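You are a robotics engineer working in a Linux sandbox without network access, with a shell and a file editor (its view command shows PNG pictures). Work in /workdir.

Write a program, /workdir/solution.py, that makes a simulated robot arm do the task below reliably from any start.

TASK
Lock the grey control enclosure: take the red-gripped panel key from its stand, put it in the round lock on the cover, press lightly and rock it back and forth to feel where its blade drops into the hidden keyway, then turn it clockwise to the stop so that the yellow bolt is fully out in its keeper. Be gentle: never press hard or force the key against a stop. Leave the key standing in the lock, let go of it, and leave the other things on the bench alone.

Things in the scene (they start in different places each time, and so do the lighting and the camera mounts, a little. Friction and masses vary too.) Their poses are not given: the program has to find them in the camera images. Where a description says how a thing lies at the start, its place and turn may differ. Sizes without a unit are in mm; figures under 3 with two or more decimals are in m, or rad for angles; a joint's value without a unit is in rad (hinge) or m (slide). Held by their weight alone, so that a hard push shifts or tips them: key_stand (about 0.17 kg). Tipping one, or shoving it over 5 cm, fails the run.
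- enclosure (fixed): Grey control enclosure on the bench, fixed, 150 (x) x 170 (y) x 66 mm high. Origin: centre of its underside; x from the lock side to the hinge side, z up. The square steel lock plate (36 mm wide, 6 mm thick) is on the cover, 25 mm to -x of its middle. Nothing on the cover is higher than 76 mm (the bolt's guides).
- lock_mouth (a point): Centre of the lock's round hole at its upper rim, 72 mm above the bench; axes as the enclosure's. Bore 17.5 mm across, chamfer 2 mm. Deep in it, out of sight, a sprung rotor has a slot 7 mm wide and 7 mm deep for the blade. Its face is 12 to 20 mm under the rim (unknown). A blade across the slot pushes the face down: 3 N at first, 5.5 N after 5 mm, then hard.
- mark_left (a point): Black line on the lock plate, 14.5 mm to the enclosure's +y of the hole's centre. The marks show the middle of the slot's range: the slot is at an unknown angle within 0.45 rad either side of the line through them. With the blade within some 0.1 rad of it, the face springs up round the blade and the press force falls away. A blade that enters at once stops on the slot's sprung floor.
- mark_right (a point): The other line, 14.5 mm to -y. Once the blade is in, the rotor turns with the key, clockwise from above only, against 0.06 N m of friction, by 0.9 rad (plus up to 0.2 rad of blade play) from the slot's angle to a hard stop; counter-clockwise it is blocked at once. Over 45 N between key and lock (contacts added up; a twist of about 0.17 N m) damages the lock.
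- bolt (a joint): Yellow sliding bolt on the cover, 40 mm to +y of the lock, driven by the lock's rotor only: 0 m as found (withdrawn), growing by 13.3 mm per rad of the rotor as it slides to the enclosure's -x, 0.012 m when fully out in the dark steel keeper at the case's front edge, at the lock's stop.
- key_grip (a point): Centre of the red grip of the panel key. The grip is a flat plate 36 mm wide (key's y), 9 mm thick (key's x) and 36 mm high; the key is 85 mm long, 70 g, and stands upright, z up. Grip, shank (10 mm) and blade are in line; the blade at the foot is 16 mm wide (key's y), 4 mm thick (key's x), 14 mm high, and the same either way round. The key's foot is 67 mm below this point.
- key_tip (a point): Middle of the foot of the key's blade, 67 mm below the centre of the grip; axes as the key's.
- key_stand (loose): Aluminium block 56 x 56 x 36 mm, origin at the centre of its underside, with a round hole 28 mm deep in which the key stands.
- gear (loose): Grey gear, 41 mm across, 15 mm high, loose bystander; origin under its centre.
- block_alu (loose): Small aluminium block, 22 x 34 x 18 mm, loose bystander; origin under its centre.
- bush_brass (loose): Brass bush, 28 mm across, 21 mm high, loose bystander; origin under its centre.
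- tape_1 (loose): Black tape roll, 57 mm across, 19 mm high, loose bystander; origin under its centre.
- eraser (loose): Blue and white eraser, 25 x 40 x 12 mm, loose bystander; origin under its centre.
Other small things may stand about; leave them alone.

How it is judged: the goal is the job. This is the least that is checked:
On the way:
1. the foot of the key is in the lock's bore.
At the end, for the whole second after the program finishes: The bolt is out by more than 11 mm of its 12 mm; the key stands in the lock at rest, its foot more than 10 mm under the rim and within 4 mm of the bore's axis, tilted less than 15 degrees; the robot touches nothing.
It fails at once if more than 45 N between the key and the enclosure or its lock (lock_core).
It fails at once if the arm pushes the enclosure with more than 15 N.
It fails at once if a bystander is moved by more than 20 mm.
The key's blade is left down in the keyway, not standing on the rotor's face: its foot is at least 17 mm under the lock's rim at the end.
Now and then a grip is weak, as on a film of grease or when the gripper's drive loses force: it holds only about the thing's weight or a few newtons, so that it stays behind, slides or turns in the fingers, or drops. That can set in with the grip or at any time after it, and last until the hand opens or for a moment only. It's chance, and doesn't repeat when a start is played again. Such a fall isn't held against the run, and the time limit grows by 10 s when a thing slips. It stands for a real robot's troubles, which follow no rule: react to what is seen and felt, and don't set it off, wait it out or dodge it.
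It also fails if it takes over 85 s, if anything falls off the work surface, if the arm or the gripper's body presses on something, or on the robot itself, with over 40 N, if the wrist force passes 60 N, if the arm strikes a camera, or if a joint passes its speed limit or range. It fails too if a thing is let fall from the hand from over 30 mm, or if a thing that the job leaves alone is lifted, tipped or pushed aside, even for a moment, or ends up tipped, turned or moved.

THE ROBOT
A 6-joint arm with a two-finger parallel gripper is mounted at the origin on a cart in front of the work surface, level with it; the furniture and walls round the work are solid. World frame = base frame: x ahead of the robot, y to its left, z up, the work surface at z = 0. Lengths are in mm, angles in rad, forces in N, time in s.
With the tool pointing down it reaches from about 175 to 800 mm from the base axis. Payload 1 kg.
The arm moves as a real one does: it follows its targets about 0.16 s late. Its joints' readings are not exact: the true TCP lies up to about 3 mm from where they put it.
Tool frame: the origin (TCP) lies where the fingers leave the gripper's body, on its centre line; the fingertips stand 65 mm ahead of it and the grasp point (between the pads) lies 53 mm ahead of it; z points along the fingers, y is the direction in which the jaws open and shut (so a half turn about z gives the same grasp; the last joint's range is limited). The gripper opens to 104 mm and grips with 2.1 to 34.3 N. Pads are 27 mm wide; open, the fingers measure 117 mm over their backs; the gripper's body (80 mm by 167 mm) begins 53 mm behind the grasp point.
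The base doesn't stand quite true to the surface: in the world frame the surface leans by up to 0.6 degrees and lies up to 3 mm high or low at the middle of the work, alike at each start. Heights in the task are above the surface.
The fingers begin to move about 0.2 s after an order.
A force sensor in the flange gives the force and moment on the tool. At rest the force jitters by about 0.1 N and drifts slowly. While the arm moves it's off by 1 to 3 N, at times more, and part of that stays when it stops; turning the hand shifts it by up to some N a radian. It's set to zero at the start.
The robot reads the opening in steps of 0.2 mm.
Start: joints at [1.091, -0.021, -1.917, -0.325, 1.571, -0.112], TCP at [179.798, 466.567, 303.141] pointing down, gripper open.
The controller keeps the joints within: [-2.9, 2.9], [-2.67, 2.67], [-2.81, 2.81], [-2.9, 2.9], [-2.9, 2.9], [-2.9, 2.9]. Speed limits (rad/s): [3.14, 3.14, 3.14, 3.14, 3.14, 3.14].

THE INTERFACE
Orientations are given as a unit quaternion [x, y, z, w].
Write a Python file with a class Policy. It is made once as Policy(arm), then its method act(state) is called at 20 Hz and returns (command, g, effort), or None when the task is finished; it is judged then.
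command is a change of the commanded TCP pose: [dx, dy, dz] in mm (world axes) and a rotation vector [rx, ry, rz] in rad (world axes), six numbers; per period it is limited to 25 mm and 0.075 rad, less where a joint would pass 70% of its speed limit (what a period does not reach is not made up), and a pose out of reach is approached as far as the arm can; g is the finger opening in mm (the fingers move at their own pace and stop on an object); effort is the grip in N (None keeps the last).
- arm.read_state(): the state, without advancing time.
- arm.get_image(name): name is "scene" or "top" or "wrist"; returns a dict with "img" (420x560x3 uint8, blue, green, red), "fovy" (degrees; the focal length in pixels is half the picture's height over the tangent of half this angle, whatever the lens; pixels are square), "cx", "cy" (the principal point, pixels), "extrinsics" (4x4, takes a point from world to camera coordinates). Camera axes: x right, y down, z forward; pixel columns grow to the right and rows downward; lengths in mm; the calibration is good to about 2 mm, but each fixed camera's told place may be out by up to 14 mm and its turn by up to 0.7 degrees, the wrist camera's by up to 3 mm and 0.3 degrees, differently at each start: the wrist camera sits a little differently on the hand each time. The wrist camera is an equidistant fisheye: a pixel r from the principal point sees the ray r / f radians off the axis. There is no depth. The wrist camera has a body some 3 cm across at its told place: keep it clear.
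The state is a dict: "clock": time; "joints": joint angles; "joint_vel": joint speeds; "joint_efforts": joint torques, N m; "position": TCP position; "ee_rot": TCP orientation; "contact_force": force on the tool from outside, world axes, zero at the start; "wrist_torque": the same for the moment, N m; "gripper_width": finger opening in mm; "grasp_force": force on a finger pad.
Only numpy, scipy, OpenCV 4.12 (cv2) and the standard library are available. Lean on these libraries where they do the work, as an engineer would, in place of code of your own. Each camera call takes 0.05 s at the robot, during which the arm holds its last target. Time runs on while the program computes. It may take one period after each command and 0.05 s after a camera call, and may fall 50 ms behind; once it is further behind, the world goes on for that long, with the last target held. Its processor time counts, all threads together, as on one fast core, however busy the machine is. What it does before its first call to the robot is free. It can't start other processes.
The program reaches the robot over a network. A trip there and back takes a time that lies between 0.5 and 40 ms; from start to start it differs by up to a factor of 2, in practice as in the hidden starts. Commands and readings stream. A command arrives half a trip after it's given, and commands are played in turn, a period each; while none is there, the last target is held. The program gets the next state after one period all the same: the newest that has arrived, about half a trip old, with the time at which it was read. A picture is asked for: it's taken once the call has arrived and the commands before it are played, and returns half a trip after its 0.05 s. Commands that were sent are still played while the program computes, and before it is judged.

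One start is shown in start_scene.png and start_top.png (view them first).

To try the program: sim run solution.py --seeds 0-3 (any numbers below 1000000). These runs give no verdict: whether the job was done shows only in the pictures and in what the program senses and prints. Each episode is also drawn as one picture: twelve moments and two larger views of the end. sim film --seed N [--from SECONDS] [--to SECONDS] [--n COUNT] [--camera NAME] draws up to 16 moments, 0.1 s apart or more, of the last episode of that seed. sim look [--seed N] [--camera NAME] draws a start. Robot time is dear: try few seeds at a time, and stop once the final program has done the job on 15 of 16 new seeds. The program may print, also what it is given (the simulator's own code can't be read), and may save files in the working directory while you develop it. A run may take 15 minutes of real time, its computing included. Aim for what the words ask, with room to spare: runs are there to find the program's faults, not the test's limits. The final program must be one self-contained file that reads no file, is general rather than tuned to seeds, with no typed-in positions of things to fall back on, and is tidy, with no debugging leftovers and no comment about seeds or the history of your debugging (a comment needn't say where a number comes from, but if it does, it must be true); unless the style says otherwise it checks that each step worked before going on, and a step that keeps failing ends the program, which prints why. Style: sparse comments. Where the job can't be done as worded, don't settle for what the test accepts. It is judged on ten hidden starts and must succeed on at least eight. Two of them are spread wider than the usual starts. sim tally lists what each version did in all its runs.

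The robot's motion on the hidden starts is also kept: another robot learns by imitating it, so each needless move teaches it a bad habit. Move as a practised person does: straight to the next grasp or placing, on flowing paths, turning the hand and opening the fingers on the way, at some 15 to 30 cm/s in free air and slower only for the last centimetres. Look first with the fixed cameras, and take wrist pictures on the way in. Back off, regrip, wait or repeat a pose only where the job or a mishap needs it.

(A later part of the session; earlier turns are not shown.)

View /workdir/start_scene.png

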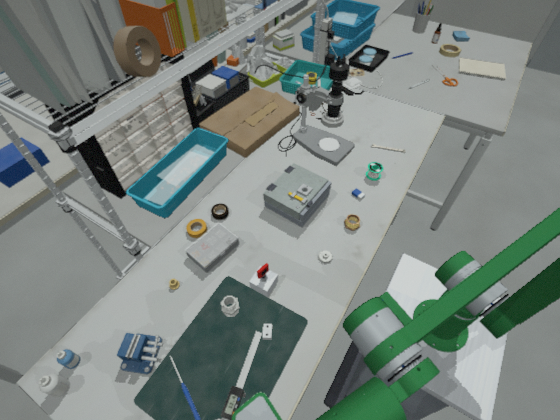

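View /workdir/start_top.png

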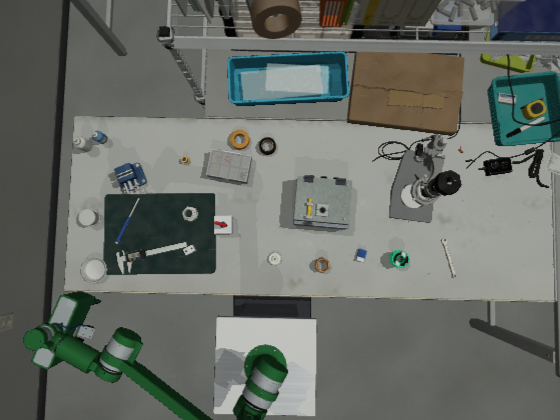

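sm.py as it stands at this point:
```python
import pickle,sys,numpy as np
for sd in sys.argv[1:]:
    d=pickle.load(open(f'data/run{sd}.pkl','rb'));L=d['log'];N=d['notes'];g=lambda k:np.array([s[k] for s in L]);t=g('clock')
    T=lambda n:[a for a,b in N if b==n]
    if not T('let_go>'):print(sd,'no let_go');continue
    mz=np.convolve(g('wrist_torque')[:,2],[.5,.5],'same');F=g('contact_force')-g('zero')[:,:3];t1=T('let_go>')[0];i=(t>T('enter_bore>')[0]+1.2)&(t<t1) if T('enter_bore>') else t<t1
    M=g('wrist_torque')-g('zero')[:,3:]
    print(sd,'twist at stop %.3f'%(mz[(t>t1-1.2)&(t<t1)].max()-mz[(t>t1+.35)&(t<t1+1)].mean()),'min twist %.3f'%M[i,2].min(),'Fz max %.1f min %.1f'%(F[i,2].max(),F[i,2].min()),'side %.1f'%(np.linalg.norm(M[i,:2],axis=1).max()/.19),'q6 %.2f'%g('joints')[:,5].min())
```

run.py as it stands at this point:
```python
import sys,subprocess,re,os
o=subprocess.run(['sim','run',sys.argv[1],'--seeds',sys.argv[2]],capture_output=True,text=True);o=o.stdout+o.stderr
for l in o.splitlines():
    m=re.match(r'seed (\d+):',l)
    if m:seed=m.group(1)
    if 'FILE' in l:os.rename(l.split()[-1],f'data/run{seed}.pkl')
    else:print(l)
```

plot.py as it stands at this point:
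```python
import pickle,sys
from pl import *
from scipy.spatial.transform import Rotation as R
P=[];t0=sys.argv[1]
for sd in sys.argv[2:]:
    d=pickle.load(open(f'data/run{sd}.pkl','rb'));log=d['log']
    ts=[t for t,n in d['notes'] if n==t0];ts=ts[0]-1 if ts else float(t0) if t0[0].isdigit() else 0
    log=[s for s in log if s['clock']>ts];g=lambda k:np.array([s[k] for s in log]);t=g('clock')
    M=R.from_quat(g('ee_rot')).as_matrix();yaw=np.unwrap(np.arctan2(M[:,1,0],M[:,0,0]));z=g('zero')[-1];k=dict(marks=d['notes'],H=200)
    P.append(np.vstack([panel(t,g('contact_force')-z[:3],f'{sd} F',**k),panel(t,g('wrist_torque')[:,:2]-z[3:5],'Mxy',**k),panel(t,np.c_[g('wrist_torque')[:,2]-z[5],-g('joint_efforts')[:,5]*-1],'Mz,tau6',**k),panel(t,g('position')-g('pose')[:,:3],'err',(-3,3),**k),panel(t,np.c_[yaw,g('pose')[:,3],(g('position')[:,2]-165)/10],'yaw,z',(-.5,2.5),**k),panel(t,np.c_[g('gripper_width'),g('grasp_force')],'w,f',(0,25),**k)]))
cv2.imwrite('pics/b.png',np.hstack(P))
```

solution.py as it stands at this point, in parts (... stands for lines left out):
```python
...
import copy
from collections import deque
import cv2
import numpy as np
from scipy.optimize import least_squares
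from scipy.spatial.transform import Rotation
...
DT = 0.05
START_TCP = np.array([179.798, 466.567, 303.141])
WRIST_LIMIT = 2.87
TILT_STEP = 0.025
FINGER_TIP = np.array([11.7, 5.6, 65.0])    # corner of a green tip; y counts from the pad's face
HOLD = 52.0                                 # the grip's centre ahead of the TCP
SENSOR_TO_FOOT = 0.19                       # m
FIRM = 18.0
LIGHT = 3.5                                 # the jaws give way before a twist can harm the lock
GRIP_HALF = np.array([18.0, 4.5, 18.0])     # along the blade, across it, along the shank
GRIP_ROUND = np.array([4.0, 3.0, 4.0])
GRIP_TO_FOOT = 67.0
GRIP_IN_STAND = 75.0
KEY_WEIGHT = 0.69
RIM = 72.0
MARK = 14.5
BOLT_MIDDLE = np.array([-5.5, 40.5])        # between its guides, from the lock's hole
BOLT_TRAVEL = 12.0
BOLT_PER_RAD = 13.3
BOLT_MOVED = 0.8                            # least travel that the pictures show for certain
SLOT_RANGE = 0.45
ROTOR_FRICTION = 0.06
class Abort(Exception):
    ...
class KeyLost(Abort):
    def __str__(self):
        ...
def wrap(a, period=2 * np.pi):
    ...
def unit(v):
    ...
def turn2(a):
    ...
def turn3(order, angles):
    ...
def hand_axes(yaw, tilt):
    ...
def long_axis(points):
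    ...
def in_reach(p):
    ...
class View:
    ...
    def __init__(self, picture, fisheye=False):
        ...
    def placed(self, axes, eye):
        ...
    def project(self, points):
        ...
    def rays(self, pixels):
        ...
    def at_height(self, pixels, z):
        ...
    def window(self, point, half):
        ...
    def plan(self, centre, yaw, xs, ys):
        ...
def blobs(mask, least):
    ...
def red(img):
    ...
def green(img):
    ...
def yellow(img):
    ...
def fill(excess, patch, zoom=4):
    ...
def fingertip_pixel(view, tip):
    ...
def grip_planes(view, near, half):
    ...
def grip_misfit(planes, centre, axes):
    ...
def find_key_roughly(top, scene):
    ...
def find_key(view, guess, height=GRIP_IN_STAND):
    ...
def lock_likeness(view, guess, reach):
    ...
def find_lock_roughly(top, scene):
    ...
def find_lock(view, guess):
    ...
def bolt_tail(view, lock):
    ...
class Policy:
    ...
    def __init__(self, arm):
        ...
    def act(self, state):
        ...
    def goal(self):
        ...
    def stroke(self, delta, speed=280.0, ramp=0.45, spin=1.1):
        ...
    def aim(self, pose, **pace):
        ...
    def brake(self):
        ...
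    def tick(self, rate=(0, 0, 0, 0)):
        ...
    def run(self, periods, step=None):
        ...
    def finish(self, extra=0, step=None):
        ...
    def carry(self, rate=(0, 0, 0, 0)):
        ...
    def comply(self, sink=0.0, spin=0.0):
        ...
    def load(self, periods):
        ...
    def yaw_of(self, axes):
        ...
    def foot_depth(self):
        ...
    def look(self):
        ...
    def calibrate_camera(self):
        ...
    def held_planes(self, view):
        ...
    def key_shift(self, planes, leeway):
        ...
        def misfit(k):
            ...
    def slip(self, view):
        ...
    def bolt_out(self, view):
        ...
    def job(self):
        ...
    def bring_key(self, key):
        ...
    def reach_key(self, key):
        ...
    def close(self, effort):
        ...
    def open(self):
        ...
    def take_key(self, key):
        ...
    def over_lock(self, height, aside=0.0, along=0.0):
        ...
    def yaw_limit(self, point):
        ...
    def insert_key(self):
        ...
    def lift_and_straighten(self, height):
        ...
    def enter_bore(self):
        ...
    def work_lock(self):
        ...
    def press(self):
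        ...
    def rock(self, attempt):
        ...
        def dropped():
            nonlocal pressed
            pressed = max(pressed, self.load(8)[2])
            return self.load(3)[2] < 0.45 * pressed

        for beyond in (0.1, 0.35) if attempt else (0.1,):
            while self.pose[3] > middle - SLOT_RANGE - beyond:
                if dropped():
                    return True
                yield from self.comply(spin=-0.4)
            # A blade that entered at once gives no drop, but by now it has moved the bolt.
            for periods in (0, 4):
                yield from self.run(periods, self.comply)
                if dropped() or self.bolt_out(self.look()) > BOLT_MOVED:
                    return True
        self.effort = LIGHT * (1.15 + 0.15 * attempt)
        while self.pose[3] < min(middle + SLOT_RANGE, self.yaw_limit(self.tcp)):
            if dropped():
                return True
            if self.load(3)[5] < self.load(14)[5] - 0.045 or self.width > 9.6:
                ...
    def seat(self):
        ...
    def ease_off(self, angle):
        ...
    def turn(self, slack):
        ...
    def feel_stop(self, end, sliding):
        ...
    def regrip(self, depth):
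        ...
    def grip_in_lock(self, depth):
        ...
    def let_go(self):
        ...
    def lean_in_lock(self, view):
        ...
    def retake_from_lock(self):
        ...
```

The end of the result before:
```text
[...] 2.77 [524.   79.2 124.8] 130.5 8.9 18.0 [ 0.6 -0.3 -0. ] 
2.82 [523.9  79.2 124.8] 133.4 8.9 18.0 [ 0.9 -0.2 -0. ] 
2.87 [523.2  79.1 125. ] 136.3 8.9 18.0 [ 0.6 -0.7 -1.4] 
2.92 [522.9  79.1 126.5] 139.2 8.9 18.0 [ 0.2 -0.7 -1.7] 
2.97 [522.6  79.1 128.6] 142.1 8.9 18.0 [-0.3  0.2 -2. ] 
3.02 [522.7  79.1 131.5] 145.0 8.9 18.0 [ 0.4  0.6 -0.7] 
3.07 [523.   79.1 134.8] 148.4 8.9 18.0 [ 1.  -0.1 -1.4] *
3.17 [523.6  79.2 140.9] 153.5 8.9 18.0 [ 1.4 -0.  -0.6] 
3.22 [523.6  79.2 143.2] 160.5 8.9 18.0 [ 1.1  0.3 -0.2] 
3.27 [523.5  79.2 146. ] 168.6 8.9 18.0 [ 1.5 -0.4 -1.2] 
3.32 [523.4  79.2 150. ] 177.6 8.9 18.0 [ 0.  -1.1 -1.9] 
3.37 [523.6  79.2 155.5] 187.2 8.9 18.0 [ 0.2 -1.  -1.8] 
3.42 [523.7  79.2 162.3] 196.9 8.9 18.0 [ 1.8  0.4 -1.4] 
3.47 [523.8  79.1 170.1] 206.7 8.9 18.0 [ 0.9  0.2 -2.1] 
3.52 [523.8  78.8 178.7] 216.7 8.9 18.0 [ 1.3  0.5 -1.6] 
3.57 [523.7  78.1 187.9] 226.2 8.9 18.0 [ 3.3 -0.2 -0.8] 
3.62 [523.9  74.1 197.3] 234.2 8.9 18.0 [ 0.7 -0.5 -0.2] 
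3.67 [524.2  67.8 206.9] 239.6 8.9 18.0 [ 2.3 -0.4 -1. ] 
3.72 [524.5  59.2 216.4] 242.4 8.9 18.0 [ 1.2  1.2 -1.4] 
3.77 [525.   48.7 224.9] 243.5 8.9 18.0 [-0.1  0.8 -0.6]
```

```bash
cd /workdir && python3 sm.py 1102 49; md5sum solution.py; awk 'length>112{print FNR": "length}' solution.py; sim run solution.py --seeds 1200-1207
```

```text
1102 twist at stop 0.110 min twist -0.026 Fz max 4.9 min -0.6 side 1.9 q6 -1.94
49 twist at stop 0.101 min twist -0.054 Fz max 4.2 min -0.9 side 1.8 q6 -1.93
261edcb48d4c00348083c8f5af4203a9  solution.py
seed 1200: ran (17.62 s)
  peaks (forces smoothed over 0.04 s; joint_speed as a share of its limit): {'wrist_N': 3.47, 'joint_speed': 0.19}
  printed:
    Locked: the bolt is out and the key stands in the lock.
seed 1201: ran (27.16 s)
  peaks (forces smoothed over 0.04 s; joint_speed as a share of its limit): {'wrist_N': 3.33, 'joint_speed': 0.41}
  printed:
    The key makes no headway; gripping it again.
    Locked: the bolt is out and the key stands in the lock.
seed 1202: ran (17.9 s)
  peaks (forces smoothed over 0.04 s; joint_speed as a share of its limit): {'wrist_N': 2.89, 'joint_speed': 0.25}
  printed:
    Locked: the bolt is out and the key stands in the lock.
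seed 1203: ran (28.09 s)
  peaks (forces smoothed over 0.04 s; joint_speed as a share of its limit): {'wrist_N': 4.61, 'joint_speed': 0.34}
  printed:
    The key makes no headway; gripping it again.
    Locked: the bolt is out and the key stands in the lock.
seed 1204: ran (19.5 s)
  peaks (forces smoothed over 0.04 s; joint_speed as a share of its limit): {'wrist_N': 3.32, 'joint_speed': 0.35}
  printed:
    The grip is not holding; putting the key down and gripping it again.
    Locked: the bolt is out and the key stands in the lock.
seed 1205: ran (18.06 s)
  peaks (forces smoothed over 0.04 s; joint_speed as a share of its limit): {'wrist_N': 2.85, 'joint_speed': 0.3}
  printed:
    Locked: the bolt is out and the key stands in the lock.
seed 1206: ran (18.62 s)
  peaks (forces smoothed over 0.04 s; joint_speed as a share of its limit): {'wrist_N': 3.22, 'joint_speed': 0.29}
  printed:
    Locked: the bolt is out and the key stands in the lock.
seed 1207: ran (20.38 s)
  peaks (forces smoothed over 0.04 s; joint_speed as a share of its limit): {'wrist_N': 3.1, 'joint_speed': 0.34}
  printed:
    Locked: the bolt is out and the key stands in the lock.
seed 1200 drawn, picture: /workdir/pics/film_99_1200.png
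seed 1201 drawn, picture: /workdir/pics/film_99_1201.png
seed 1202 drawn, picture: /workdir/pics/film_99_1202.png
seed 1203 drawn, picture: /workdir/pics/film_99_1203.png
seed 1204 drawn, picture: /workdir/pics/film_99_1204.png
seed 1205 drawn, picture: /workdir/pics/film_99_1205.png
seed 1206 drawn, picture: /workdir/pics/film_99_1206.png
seed 1207 drawn, picture: /workdir/pics/film_99_1207.png
8 run
```

```bash
cd /workdir && cat solution.py dbg.py > dev.py; python3 run.py dev.py 1201,1203 | grep -v 'find_'; python3 sm.py 1201 1203; python3 plot.py 'press>' 1201 1203
```

```text
seed 1201: ran (20.99 s)
  peaks (forces smoothed over 0.04 s; joint_speed as a share of its limit): {'wrist_N': 4.13, 'joint_speed': 0.41}
  printed:
    3.33 take_key>
    4.20  slip 1.659 [ -0.15   0.   121.01] 0.011
    4.46 insert_key> 43.327 -0.862
    5.91  slip 2.204 [ -0.15   0.   121.56] 0.016
    6.33  slip 2.093 [ -0.15   0.   121.45] 0.019
    6.83 enter_bore> -16.539 -0.003
    6.83  slip 2.173 [ -0.15   0.   121.53] 0.01
    8.69  slip 1.915 [ -0.15   0.   121.27] 0.01
    8.69 press> 6.963 -0.002
    9.81  press = True
    9.81  slip 1.969 [  1.86   0.   121.32] 0.025
    9.81  enter_bore = True
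    9.81 press> 16.946 -0.002
    9.81  press = True
    9.81 rock> 16.946 -0.002
    11.47  bolt_out 0.303 yaw -0.504 stop -1.384
    11.73  bolt_out 0.325 yaw -0.571 stop -1.449
    13.74  rock = True
    13.74 seat> 20.047 0.181
    14.59 turn> 23.9 0.249
    14.59  bolt_out 0.067 yaw 0.249 stop -0.648
    16.15  bolt_out 8.044 yaw -0.396 stop -0.694
    16.87 feel_stop> 25.368 -0.63
    18.47  bolt_out 12.42 yaw -0.696 stop -0.665
    18.47  turn = 12.42
    18.47 let_go> 24.393 -0.7
    19.62  bolt_out 12.213 yaw -0.651 stop -0.635
    Locked: the bolt is out and the key stands in the lock.
seed 1203: ran (20.77 s)
  peaks (forces smoothed over 0.04 s; joint_speed as a share of its limit): {'wrist_N': 3.48, 'joint_speed': 0.34}
  printed:
    3.27 take_key>
    4.33 insert_key> 40.481 0.323
    6.78 enter_bore> -16.085 -0.003
    8.53 press> 7.156 -0.002
    9.69  press = True
    9.69  enter_bore = True
    9.69 press> 17.09 -0.002
    9.69  press = True
    9.69 rock> 17.09 -0.002
    11.34  bolt_out 0.174 yaw -0.505 stop -1.394
    11.60  bolt_out 0.207 yaw -0.571 stop -1.458
    13.40  rock = True
    13.40 seat> 21.05 0.114
    14.20 turn> 23.939 0.174
    14.20  bolt_out 0.023 yaw 0.174 stop -0.726
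    15.75  bolt_out 7.509 yaw -0.468 stop -0.806
    16.51 feel_stop> 25.366 -0.738
    18.26  bolt_out 12.166 yaw -0.816 stop -0.803
    18.26  turn = 12.166
    18.26 let_go> 24.353 -0.816
    19.41  bolt_out 12.041 yaw -0.769 stop -0.766
    Locked: the bolt is out and the key stands in the lock.
seed 1201 drawn, picture: /workdir/pics/film_101_1201.png
seed 1203 drawn, picture: /workdir/pics/film_101_1203.png
2 run
1201 twist at stop 0.111 min twist -0.056 Fz max 5.1 min -0.9 side 3.1 q6 -2.07
1203 twist at stop 0.105 min twist -0.104 Fz max 4.2 min -0.7 side 2.3 q6 -2.25
```

View /workdir/pics/b.png

```bash
cd /workdir && cat plot.py; python3 - <<'E'
import pickle,numpy as np
from scipy.spatial.transform import Rotation as R
np.set_printoptions(precision=3,suppress=True,linewidth=200)
for sd in (1203,1201):
    d=pickle.load(open(f'data/run{sd}.pkl','rb'));L=d['log'];N=d['notes']
    t1=[a for a,b in N if b=='turn>'][0];t0=[a for a,b in N if b=='rock>'][0]
    y0=None
    for s in L[::2]:
        if t0<s['clock']<t1+.3:
            A=R.from_quat(s['ee_rot']).as_matrix();y=np.arctan2(A[1,0],A[0,0]);y0=y if y0 is None else y0
            print('%.2f yaw %.2f z %.1f Fz %.1f Mz %.3f w %.1f g %.1f'%(s['clock'],y-y0,s['position'][2],s['contact_force'][2]-s['zero'][2],s['wrist_torque'][2]-s['zero'][5],s['gripper_width'],s['grasp_force']))
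E
```

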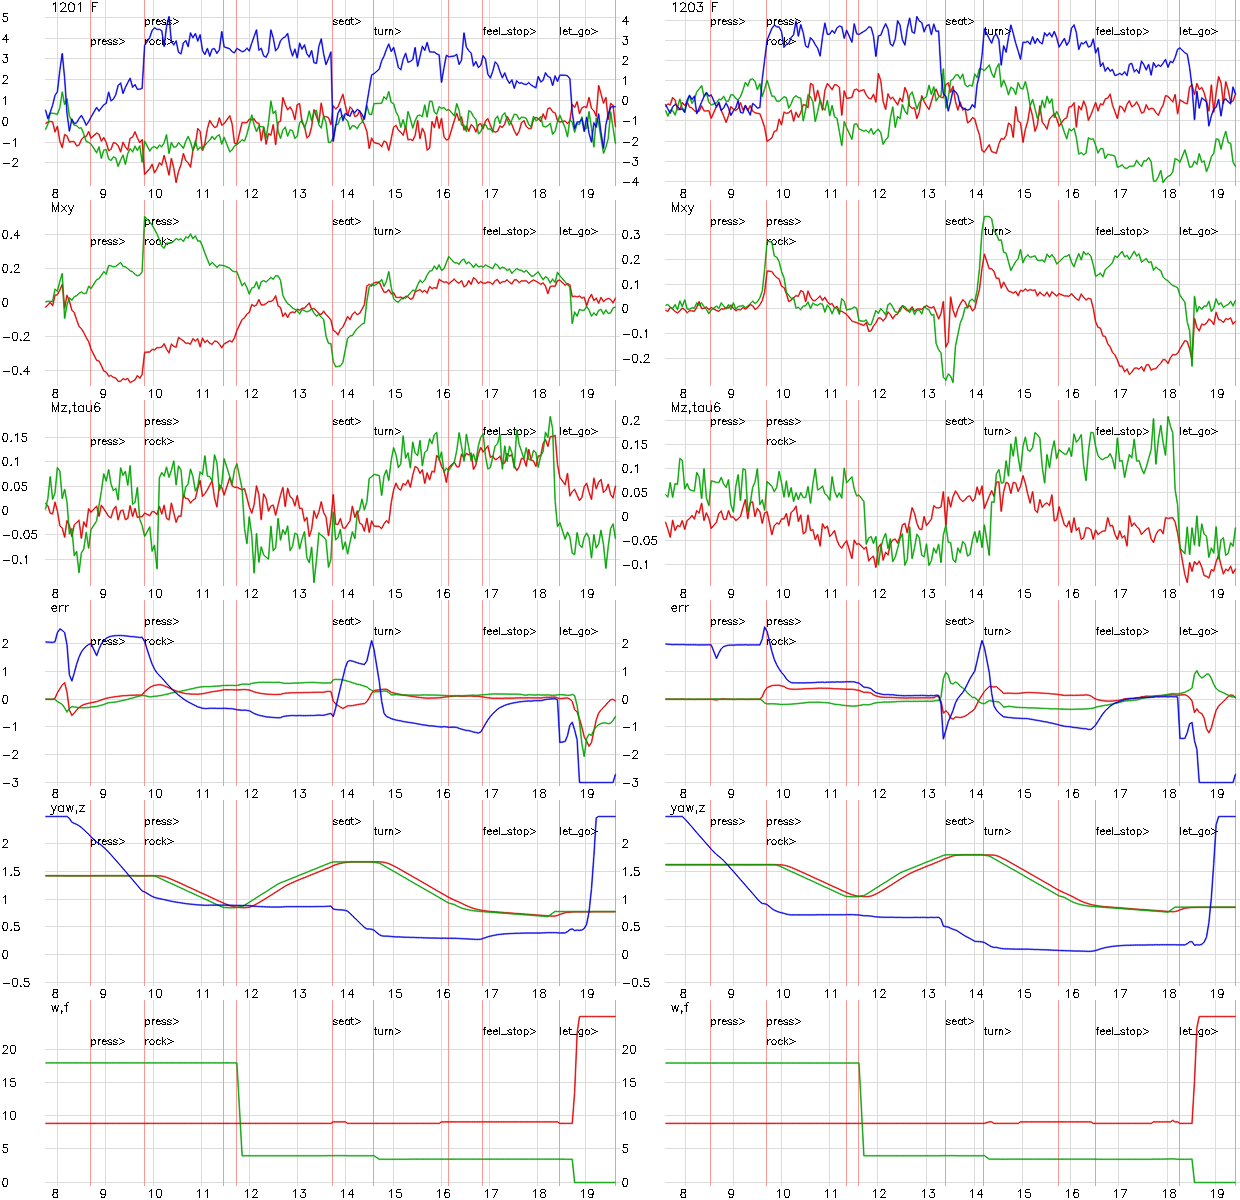

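```text
import pickle,sys
from pl import *
from scipy.spatial.transform import Rotation as R
P=[];t0=sys.argv[1]
for sd in sys.argv[2:]:
    d=pickle.load(open(f'data/run{sd}.pkl','rb'));log=d['log']
    ts=[t for t,n in d['notes'] if n==t0];ts=ts[0]-1 if ts else float(t0) if t0[0].isdigit() else 0
    log=[s for s in log if s['clock']>ts];g=lambda k:np.array([s[k] for s in log]);t=g('clock')
    M=R.from_quat(g('ee_rot')).as_matrix();yaw=np.unwrap(np.arctan2(M[:,1,0],M[:,0,0]));z=g('zero')[-1];k=dict(marks=d['notes'],H=200)
    P.append(np.vstack([panel(t,g('contact_force')-z[:3],f'{sd} F',**k),panel(t,g('wrist_torque')[:,:2]-z[3:5],'Mxy',**k),panel(t,np.c_[g('wrist_torque')[:,2]-z[5],-g('joint_efforts')[:,5]*-1],'Mz,tau6',**k),panel(t,g('position')-g('pose')[:,:3],'err',(-3,3),**k),panel(t,np.c_[yaw,g('pose')[:,3],(g('position')[:,2]-165)/10],'yaw,z',(-.5,2.5),**k),panel(t,np.c_[g('gripper_width'),g('grasp_force')],'w,f',(0,25),**k)]))
cv2.imwrite('pics/b.png',np.hstack(P))
9.84 yaw 0.00 z 173.1 Fz 3.8 Mz -0.018 w 8.9 g 18.0
9.94 yaw -0.00 z 172.7 Fz 3.7 Mz -0.014 w 8.9 g 18.0
10.04 yaw -0.01 z 172.5 Fz 2.7 Mz -0.003 w 8.9 g 18.0
10.14 yaw -0.03 z 172.3 Fz 2.9 Mz -0.018 w 8.9 g 18.0
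10.24 yaw -0.07 z 172.2 Fz 3.3 Mz 0.014 w 8.9 g 18.0
10.34 yaw -0.10 z 172.2 Fz 3.2 Mz -0.009 w 8.9 g 18.0
10.44 yaw -0.14 z 172.2 Fz 3.4 Mz -0.034 w 8.9 g 18.0
10.54 yaw -0.18 z 172.2 Fz 2.7 Mz 0.004 w 8.9 g 18.0
10.64 yaw -0.22 z 172.2 Fz 3.0 Mz -0.026 w 8.9 g 18.0
10.74 yaw -0.26 z 172.2 Fz 2.6 Mz -0.036 w 8.9 g 18.0
10.84 yaw -0.30 z 172.2 Fz 3.2 Mz -0.014 w 8.9 g 18.0
10.94 yaw -0.34 z 172.2 Fz 3.3 Mz -0.019 w 8.9 g 18.0
11.04 yaw -0.38 z 172.2 Fz 3.5 Mz -0.034 w 8.9 g 18.0
11.14 yaw -0.42 z 172.2 Fz 3.7 Mz -0.048 w 8.9 g 18.0
11.24 yaw -0.46 z 172.2 Fz 3.7 Mz -0.064 w 8.9 g 18.0
11.34 yaw -0.50 z 172.2 Fz 3.5 Mz -0.049 w 8.9 g 18.0
11.50 yaw -0.55 z 172.2 Fz 3.8 Mz -0.048 w 8.9 g 18.0
11.60 yaw -0.57 z 172.2 Fz 3.3 Mz -0.055 w 8.9 g 18.0
11.75 yaw -0.58 z 172.0 Fz 3.5 Mz -0.062 w 8.9 g 4.0
11.85 yaw -0.57 z 172.0 Fz 3.7 Mz -0.084 w 8.9 g 4.0
11.95 yaw -0.53 z 171.9 Fz 2.2 Mz -0.104 w 8.9 g 4.0
12.05 yaw -0.48 z 171.8 Fz 3.3 Mz -0.056 w 8.9 g 4.0
12.15 yaw -0.43 z 171.8 Fz 3.9 Mz -0.073 w 8.9 g 4.0
12.25 yaw -0.37 z 171.8 Fz 2.8 Mz -0.055 w 8.9 g 4.0
12.35 yaw -0.32 z 171.8 Fz 3.1 Mz -0.045 w 8.9 g 4.0
12.45 yaw -0.26 z 171.7 Fz 3.8 Mz -0.040 w 8.9 g 4.0
12.55 yaw -0.21 z 171.7 Fz 2.8 Mz -0.013 w 8.9 g 4.0
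12.65 yaw -0.16 z 171.7 Fz 4.1 Mz -0.007 w 8.9 g 4.0
12.75 yaw -0.12 z 171.8 Fz 3.4 Mz 0.008 w 8.9 g 4.0
12.85 yaw -0.08 z 171.7 Fz 4.0 Mz -0.024 w 8.9 g 4.0
12.95 yaw -0.05 z 171.7 Fz 3.5 Mz 0.002 w 8.9 g 4.0
13.05 yaw -0.01 z 171.7 Fz 3.8 Mz -0.011 w 8.9 g 4.0
13.15 yaw 0.02 z 171.7 Fz 3.8 Mz 0.024 w 8.9 g 4.0
13.25 yaw 0.06 z 171.8 Fz 3.5 Mz 0.019 w 8.9 g 4.0
13.35 yaw 0.10 z 170.2 Fz 0.4 Mz 0.053 w 8.9 g 4.0
13.45 yaw 0.13 z 170.0 Fz -0.5 Mz 0.042 w 8.9 g 4.0
13.55 yaw 0.16 z 169.6 Fz 0.6 Mz 0.043 w 8.9 g 4.0
13.65 yaw 0.17 z 169.2 Fz 0.3 Mz 0.047 w 8.9 g 4.0
13.75 yaw 0.18 z 168.7 Fz -0.3 Mz 0.033 w 8.9 g 4.0
13.85 yaw 0.18 z 168.2 Fz -0.4 Mz 0.043 w 8.9 g 4.0
13.95 yaw 0.18 z 167.7 Fz -0.2 Mz 0.033 w 8.9 g 4.0
14.05 yaw 0.18 z 167.4 Fz 0.8 Mz 0.063 w 8.9 g 4.0
14.15 yaw 0.18 z 167.3 Fz 2.3 Mz 0.065 w 8.9 g 4.0
14.30 yaw 0.18 z 166.7 Fz 3.1 Mz 0.044 w 9.1 g 3.5
14.40 yaw 0.18 z 166.3 Fz 3.2 Mz 0.043 w 8.9 g 3.5
9.92 yaw 0.00 z 175.8 Fz 4.1 Mz -0.010 w 8.9 g 18.0
10.02 yaw 0.00 z 175.4 Fz 4.5 Mz -0.002 w 8.9 g 18.0
10.12 yaw -0.00 z 175.2 Fz 4.4 Mz 0.009 w 8.9 g 18.0
10.22 yaw -0.02 z 175.0 Fz 3.6 Mz 0.012 w 8.9 g 18.0
10.32 yaw -0.04 z 174.8 Fz 5.1 Mz -0.018 w 8.9 g 18.0
10.42 yaw -0.08 z 174.6 Fz 3.7 Mz -0.004 w 8.9 g 18.0
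10.52 yaw -0.12 z 174.4 Fz 3.3 Mz -0.011 w 8.9 g 18.0
10.62 yaw -0.16 z 174.3 Fz 3.8 Mz 0.034 w 8.9 g 18.0
10.72 yaw -0.20 z 174.2 Fz 3.6 Mz 0.025 w 8.9 g 18.0
10.82 yaw -0.24 z 174.1 Fz 4.0 Mz 0.022 w 8.9 g 18.0
10.92 yaw -0.28 z 174.0 Fz 3.9 Mz 0.046 w 8.9 g 18.0
11.02 yaw -0.32 z 174.0 Fz 3.4 Mz 0.030 w 8.9 g 18.0
11.12 yaw -0.36 z 174.0 Fz 3.5 Mz 0.044 w 8.9 g 18.0
11.22 yaw -0.40 z 174.0 Fz 3.5 Mz 0.062 w 8.9 g 18.0
11.32 yaw -0.44 z 174.0 Fz 3.3 Mz 0.008 w 8.9 g 18.0
11.42 yaw -0.48 z 174.0 Fz 4.3 Mz 0.049 w 8.9 g 18.0
11.58 yaw -0.54 z 174.0 Fz 3.5 Mz 0.069 w 8.9 g 18.0
11.68 yaw -0.56 z 173.9 Fz 3.3 Mz 0.049 w 8.9 g 18.0
11.84 yaw -0.58 z 173.9 Fz 3.4 Mz 0.044 w 8.9 g 4.0
11.94 yaw -0.57 z 173.9 Fz 3.5 Mz 0.028 w 8.9 g 4.0
12.04 yaw -0.55 z 173.8 Fz 3.8 Mz -0.005 w 8.9 g 4.0
12.14 yaw -0.51 z 173.7 Fz 4.4 Mz 0.052 w 8.9 g 4.0
12.24 yaw -0.46 z 173.7 Fz 3.5 Mz -0.018 w 8.9 g 4.0
12.34 yaw -0.41 z 173.7 Fz 3.1 Mz 0.025 w 8.9 g 4.0
12.44 yaw -0.35 z 173.6 Fz 4.4 Mz 0.010 w 8.9 g 4.0
12.54 yaw -0.30 z 173.6 Fz 3.4 Mz -0.009 w 8.9 g 4.0
12.64 yaw -0.24 z 173.6 Fz 3.9 Mz 0.033 w 8.9 g 4.0
12.74 yaw -0.19 z 173.7 Fz 4.1 Mz 0.009 w 8.9 g 4.0
12.84 yaw -0.14 z 173.7 Fz 3.6 Mz 0.029 w 8.9 g 4.0
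12.94 yaw -0.10 z 173.7 Fz 3.5 Mz 0.011 w 8.9 g 4.0
13.04 yaw -0.07 z 173.7 Fz 3.8 Mz 0.005 w 8.9 g 4.0
13.14 yaw -0.03 z 173.7 Fz 3.7 Mz -0.021 w 8.9 g 4.0
13.24 yaw 0.00 z 173.7 Fz 3.1 Mz -0.053 w 8.9 g 4.0
13.34 yaw 0.04 z 173.7 Fz 2.8 Mz 0.000 w 8.9 g 4.0
13.44 yaw 0.07 z 173.7 Fz 3.6 Mz -0.002 w 8.9 g 4.0
13.54 yaw 0.11 z 173.7 Fz 3.3 Mz -0.003 w 8.9 g 4.0
13.64 yaw 0.14 z 173.8 Fz 3.0 Mz -0.051 w 8.9 g 4.0
13.74 yaw 0.18 z 173.3 Fz -0.9 Mz 0.034 w 9.1 g 4.0
13.84 yaw 0.21 z 173.1 Fz 0.4 Mz -0.028 w 9.1 g 4.0
13.94 yaw 0.23 z 173.1 Fz 0.1 Mz -0.035 w 9.1 g 4.0
14.04 yaw 0.24 z 172.9 Fz 0.3 Mz -0.028 w 8.9 g 4.0
14.14 yaw 0.25 z 172.1 Fz 0.5 Mz 0.010 w 8.9 g 4.0
14.24 yaw 0.25 z 171.2 Fz 0.6 Mz -0.000 w 8.9 g 4.0
14.34 yaw 0.25 z 170.4 Fz 0.4 Mz -0.028 w 8.9 g 4.0
14.44 yaw 0.25 z 169.7 Fz 0.9 Mz -0.015 w 8.9 g 4.0
14.54 yaw 0.25 z 169.6 Fz 2.3 Mz -0.021 w 8.9 g 4.0
14.70 yaw 0.25 z 168.6 Fz 2.5 Mz -0.032 w 8.9 g 3.5
14.80 yaw 0.24 z 168.4 Fz 3.2 Mz -0.027 w 8.9 g 3.5
```

```bash
cd /workdir && python3 - <<'E'
import pickle,glob,re,numpy as np
for f in sorted(glob.glob('data/run*.pkl'),key=lambda f:int(re.findall(r'\d+',f)[0])):
    d=pickle.load(open(f,'rb'));L=d['log']
    if 'eff' not in L[0]:continue
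    g=lambda k:np.array([s[k] for s in L]);e=g('eff');y=g('pose')[:,3];mz=g('wrist_torque')[:,2];fz=g('contact_force')[:,2]-g('zero')[:,2]
    I=[i for i in range(20,len(L)) if 3.9<e[i]<7 and y[i]>y[i-1]]
    if len(I)<5:continue
    I=I[:-3]
    st=[mz[i-2:i+1].mean()-mz[i-13:i+1].mean() for i in I]
    pr=np.maximum.accumulate([fz[i-7:i+1].mean() for i in range(I[0]-30,I[-1]+1)])[30:]
    ra=[fz[i-2:i+1].mean()/pr[min(k,len(pr)-1)] for k,i in enumerate(I[:-3])]
    print(f[8:-4],len(I),'guard min %.3f at %d'%(min(st),np.argmin(st)),'force ratio min %.2f'%min(ra or [9]),'wmax %.1f'%g('gripper_width')[I].max())
E
```

```text
2 38 guard min -0.013 at 11 force ratio min -0.33 wmax 9.8
3 38 guard min -0.006 at 21 force ratio min 0.05 wmax 9.8
4 38 guard min -0.016 at 9 force ratio min 0.09 wmax 10.0
5 30 guard min -0.027 at 25 force ratio min 0.82 wmax 9.1
6 2 guard min 0.033 at 0 force ratio min 9.00 wmax 9.1
7 34 guard min -0.019 at 2 force ratio min 0.78 wmax 9.1
8 2 guard min 0.031 at 1 force ratio min 9.00 wmax 9.1
10 2 guard min 0.040 at 0 force ratio min 9.00 wmax 9.3
11 2 guard min 0.028 at 0 force ratio min 9.00 wmax 9.1
12 30 guard min -0.027 at 8 force ratio min 0.79 wmax 9.1
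13 43 guard min -0.018 at 4 force ratio min 0.70 wmax 9.1
16 39 guard min -0.019 at 3 force ratio min 0.72 wmax 9.1
20 39 guard min -0.024 at 21 force ratio min 0.71 wmax 9.1
21 3 guard min 0.003 at 2 force ratio min 9.00 wmax 9.1
22 36 guard min -0.018 at 10 force ratio min 0.78 wmax 8.9
25 30 guard min -0.014 at 3 force ratio min 0.72 wmax 8.9
43 90 guard min -0.029 at 53 force ratio min 0.16 wmax 9.3
45 29 guard min -0.027 at 14 force ratio min 0.69 wmax 8.9
1002 36 guard min -0.015 at 6 force ratio min 0.79 wmax 8.9
1201 38 guard min -0.043 at 30 force ratio min 0.68 wmax 8.9
1203 34 guard min -0.021 at 6 force ratio min 0.81 wmax 8.9
```

```bash
cd /workdir && sed -i 's/self.load(14)\[5\] - 0.045 or/self.load(14)[5] - 0.065 or/' solution.py && (cat solution.py dbg.py; echo "MODE='block'"; cat inj.py) > inj_t.py; python3 run.py inj_t.py 48 | grep -v 'find_'; python3 sm.py 48; python3 - <<'E'
import pickle,numpy as np
from scipy.spatial.transform import Rotation as R
d=pickle.load(open('/workdir/data/run48.pkl','rb'));L=d['log'];N=d['notes']
t1=[a for a,b in N if b=='turn>'][0];y0=None
for s in L:
    if t1-1.6<s['clock']<t1+.8:
        A=R.from_quat(s['ee_rot']).as_matrix();y=np.arctan2(A[1,0],A[0,0]);y0=y if y0 is None else y0
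        print('%.2f yaw %.3f Fz %.1f Mz %.3f w %.1f g %.1f'%(s['clock'],y-y0,s['contact_force'][2]-s['zero'][2],s['wrist_torque'][2]-s['zero'][5],s['gripper_width'],s['grasp_force']))
E
```

```text
seed 48: ran (25.07 s)
  peaks (forces smoothed over 0.04 s; joint_speed as a share of its limit): {'wrist_N': 3.49, 'joint_speed': 0.34}
  printed:
    3.22 take_key>
    4.28 insert_key> 42.779 0.472
    7.43 enter_bore> -16.062 -0.003
    9.13 press> 6.882 -0.002
    10.49  press = True
    10.49  enter_bore = True
    10.49 press> 18.858 -0.002
    10.49  press = True
    10.49 rock> 18.858 -0.002
    12.14  bolt_out 4.016 yaw -0.501 stop -1.101
    12.39  bolt_out 4.883 yaw -0.57 stop -1.105
    14.80  rock = True
    14.80 seat> 21.463 0.317
    14.80 turn> 21.463 0.317
    14.80  bolt_out 0.254 yaw 0.317 stop -0.567
    15.15  bolt_out 0.264 yaw 0.332 stop -0.55
    15.15  turn = 0.264
    The key makes no headway; gripping it again.
    15.15 regrip> 21.04 0.332
    16.46 press> 17.047 0.307
    17.06  press = True
    17.06 rock> 20.69 0.308
    17.81  rock = True
    17.81 seat> 23.073 0.147
    18.16 turn> 24.295 0.04
    18.16  bolt_out 0.112 yaw 0.04 stop -0.854
    19.56  bolt_out 4.724 yaw -0.595 stop -1.142
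    20.77 feel_stop> 25.516 -1.079
    22.57  bolt_out 12.149 yaw -1.157 stop -1.146
    22.57  turn = 12.149
    22.57 let_go> 24.379 -1.157
    23.72  bolt_out 12.345 yaw -1.111 stop -1.085
    Locked: the bolt is out and the key stands in the lock.
seed 48 drawn, picture: /workdir/pics/film_102_48.png
1 run
48 twist at stop 0.097 min twist -0.144 Fz max 4.5 min -0.6 side 1.5 q6 -2.58
13.25 yaw 0.000 Fz 3.4 Mz -0.005 w 8.9 g 4.0
13.30 yaw 0.027 Fz 4.3 Mz 0.004 w 8.9 g 4.0
13.35 yaw 0.055 Fz 4.5 Mz 0.017 w 8.9 g 4.0
13.40 yaw 0.080 Fz 3.9 Mz 0.004 w 8.9 g 4.0
13.45 yaw 0.104 Fz 4.2 Mz -0.009 w 8.9 g 4.0
13.50 yaw 0.125 Fz 4.0 Mz 0.013 w 8.9 g 4.0
13.55 yaw 0.144 Fz 3.1 Mz -0.043 w 8.9 g 4.0
13.60 yaw 0.162 Fz 3.3 Mz -0.070 w 8.9 g 4.0
13.65 yaw 0.181 Fz 3.8 Mz -0.037 w 8.9 g 4.0
13.70 yaw 0.199 Fz 4.0 Mz -0.052 w 8.9 g 4.0
13.75 yaw 0.216 Fz 4.2 Mz -0.058 w 8.9 g 4.0
13.80 yaw 0.234 Fz 4.1 Mz -0.044 w 8.9 g 4.0
13.85 yaw 0.252 Fz 4.2 Mz -0.056 w 8.9 g 4.0
13.90 yaw 0.269 Fz 3.6 Mz -0.079 w 8.9 g 4.0
13.95 yaw 0.287 Fz 3.9 Mz -0.058 w 8.9 g 4.0
14.00 yaw 0.304 Fz 3.7 Mz -0.063 w 8.9 g 4.0
14.05 yaw 0.322 Fz 3.9 Mz -0.083 w 8.9 g 4.0
14.10 yaw 0.339 Fz 4.0 Mz -0.058 w 8.9 g 4.0
14.15 yaw 0.357 Fz 3.9 Mz -0.063 w 8.9 g 4.0
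14.20 yaw 0.374 Fz 4.0 Mz -0.070 w 8.9 g 4.0
14.25 yaw 0.392 Fz 4.0 Mz -0.062 w 8.9 g 4.0
14.30 yaw 0.409 Fz 4.5 Mz -0.067 w 8.9 g 4.0
14.35 yaw 0.427 Fz 3.6 Mz -0.060 w 8.9 g 4.0
14.40 yaw 0.444 Fz 3.6 Mz -0.068 w 8.9 g 4.0
14.45 yaw 0.462 Fz 3.9 Mz -0.060 w 8.9 g 4.0
14.50 yaw 0.479 Fz 4.0 Mz -0.065 w 8.9 g 4.0
14.55 yaw 0.497 Fz 4.4 Mz -0.060 w 8.9 g 4.0
14.60 yaw 0.514 Fz 4.0 Mz -0.062 w 8.9 g 4.0
14.65 yaw 0.531 Fz 4.2 Mz -0.087 w 9.1 g 4.0
14.70 yaw 0.549 Fz 3.9 Mz -0.129 w 9.3 g 4.1
14.75 yaw 0.566 Fz 3.4 Mz -0.127 w 9.5 g 4.2
14.80 yaw 0.584 Fz 3.5 Mz -0.144 w 10.0 g 4.2
14.90 yaw 0.614 Fz 4.1 Mz -0.129 w 10.6 g 3.8
14.95 yaw 0.616 Fz 4.1 Mz -0.125 w 10.8 g 3.8
15.00 yaw 0.614 Fz 4.2 Mz -0.129 w 10.8 g 3.7
15.05 yaw 0.610 Fz 4.1 Mz -0.116 w 10.6 g 3.7
15.10 yaw 0.607 Fz 4.2 Mz -0.111 w 10.6 g 3.7
15.15 yaw 0.599 Fz 3.8 Mz -0.099 w 10.6 g 3.6
15.26 yaw 0.584 Fz 3.3 Mz -0.078 w 10.4 g 3.5
15.31 yaw 0.580 Fz 3.1 Mz -0.068 w 10.2 g 3.4
15.36 yaw 0.578 Fz 2.4 Mz -0.077 w 10.2 g 3.4
15.41 yaw 0.576 Fz 2.4 Mz -0.064 w 10.2 g 3.5
15.46 yaw 0.577 Fz -0.6 Mz 0.005 w 16.3 g 0.0
15.51 yaw 0.576 Fz 1.1 Mz -0.017 w 24.0 g 0.0
15.56 yaw 0.576 Fz 0.7 Mz -0.016 w 26.5 g 0.0
```

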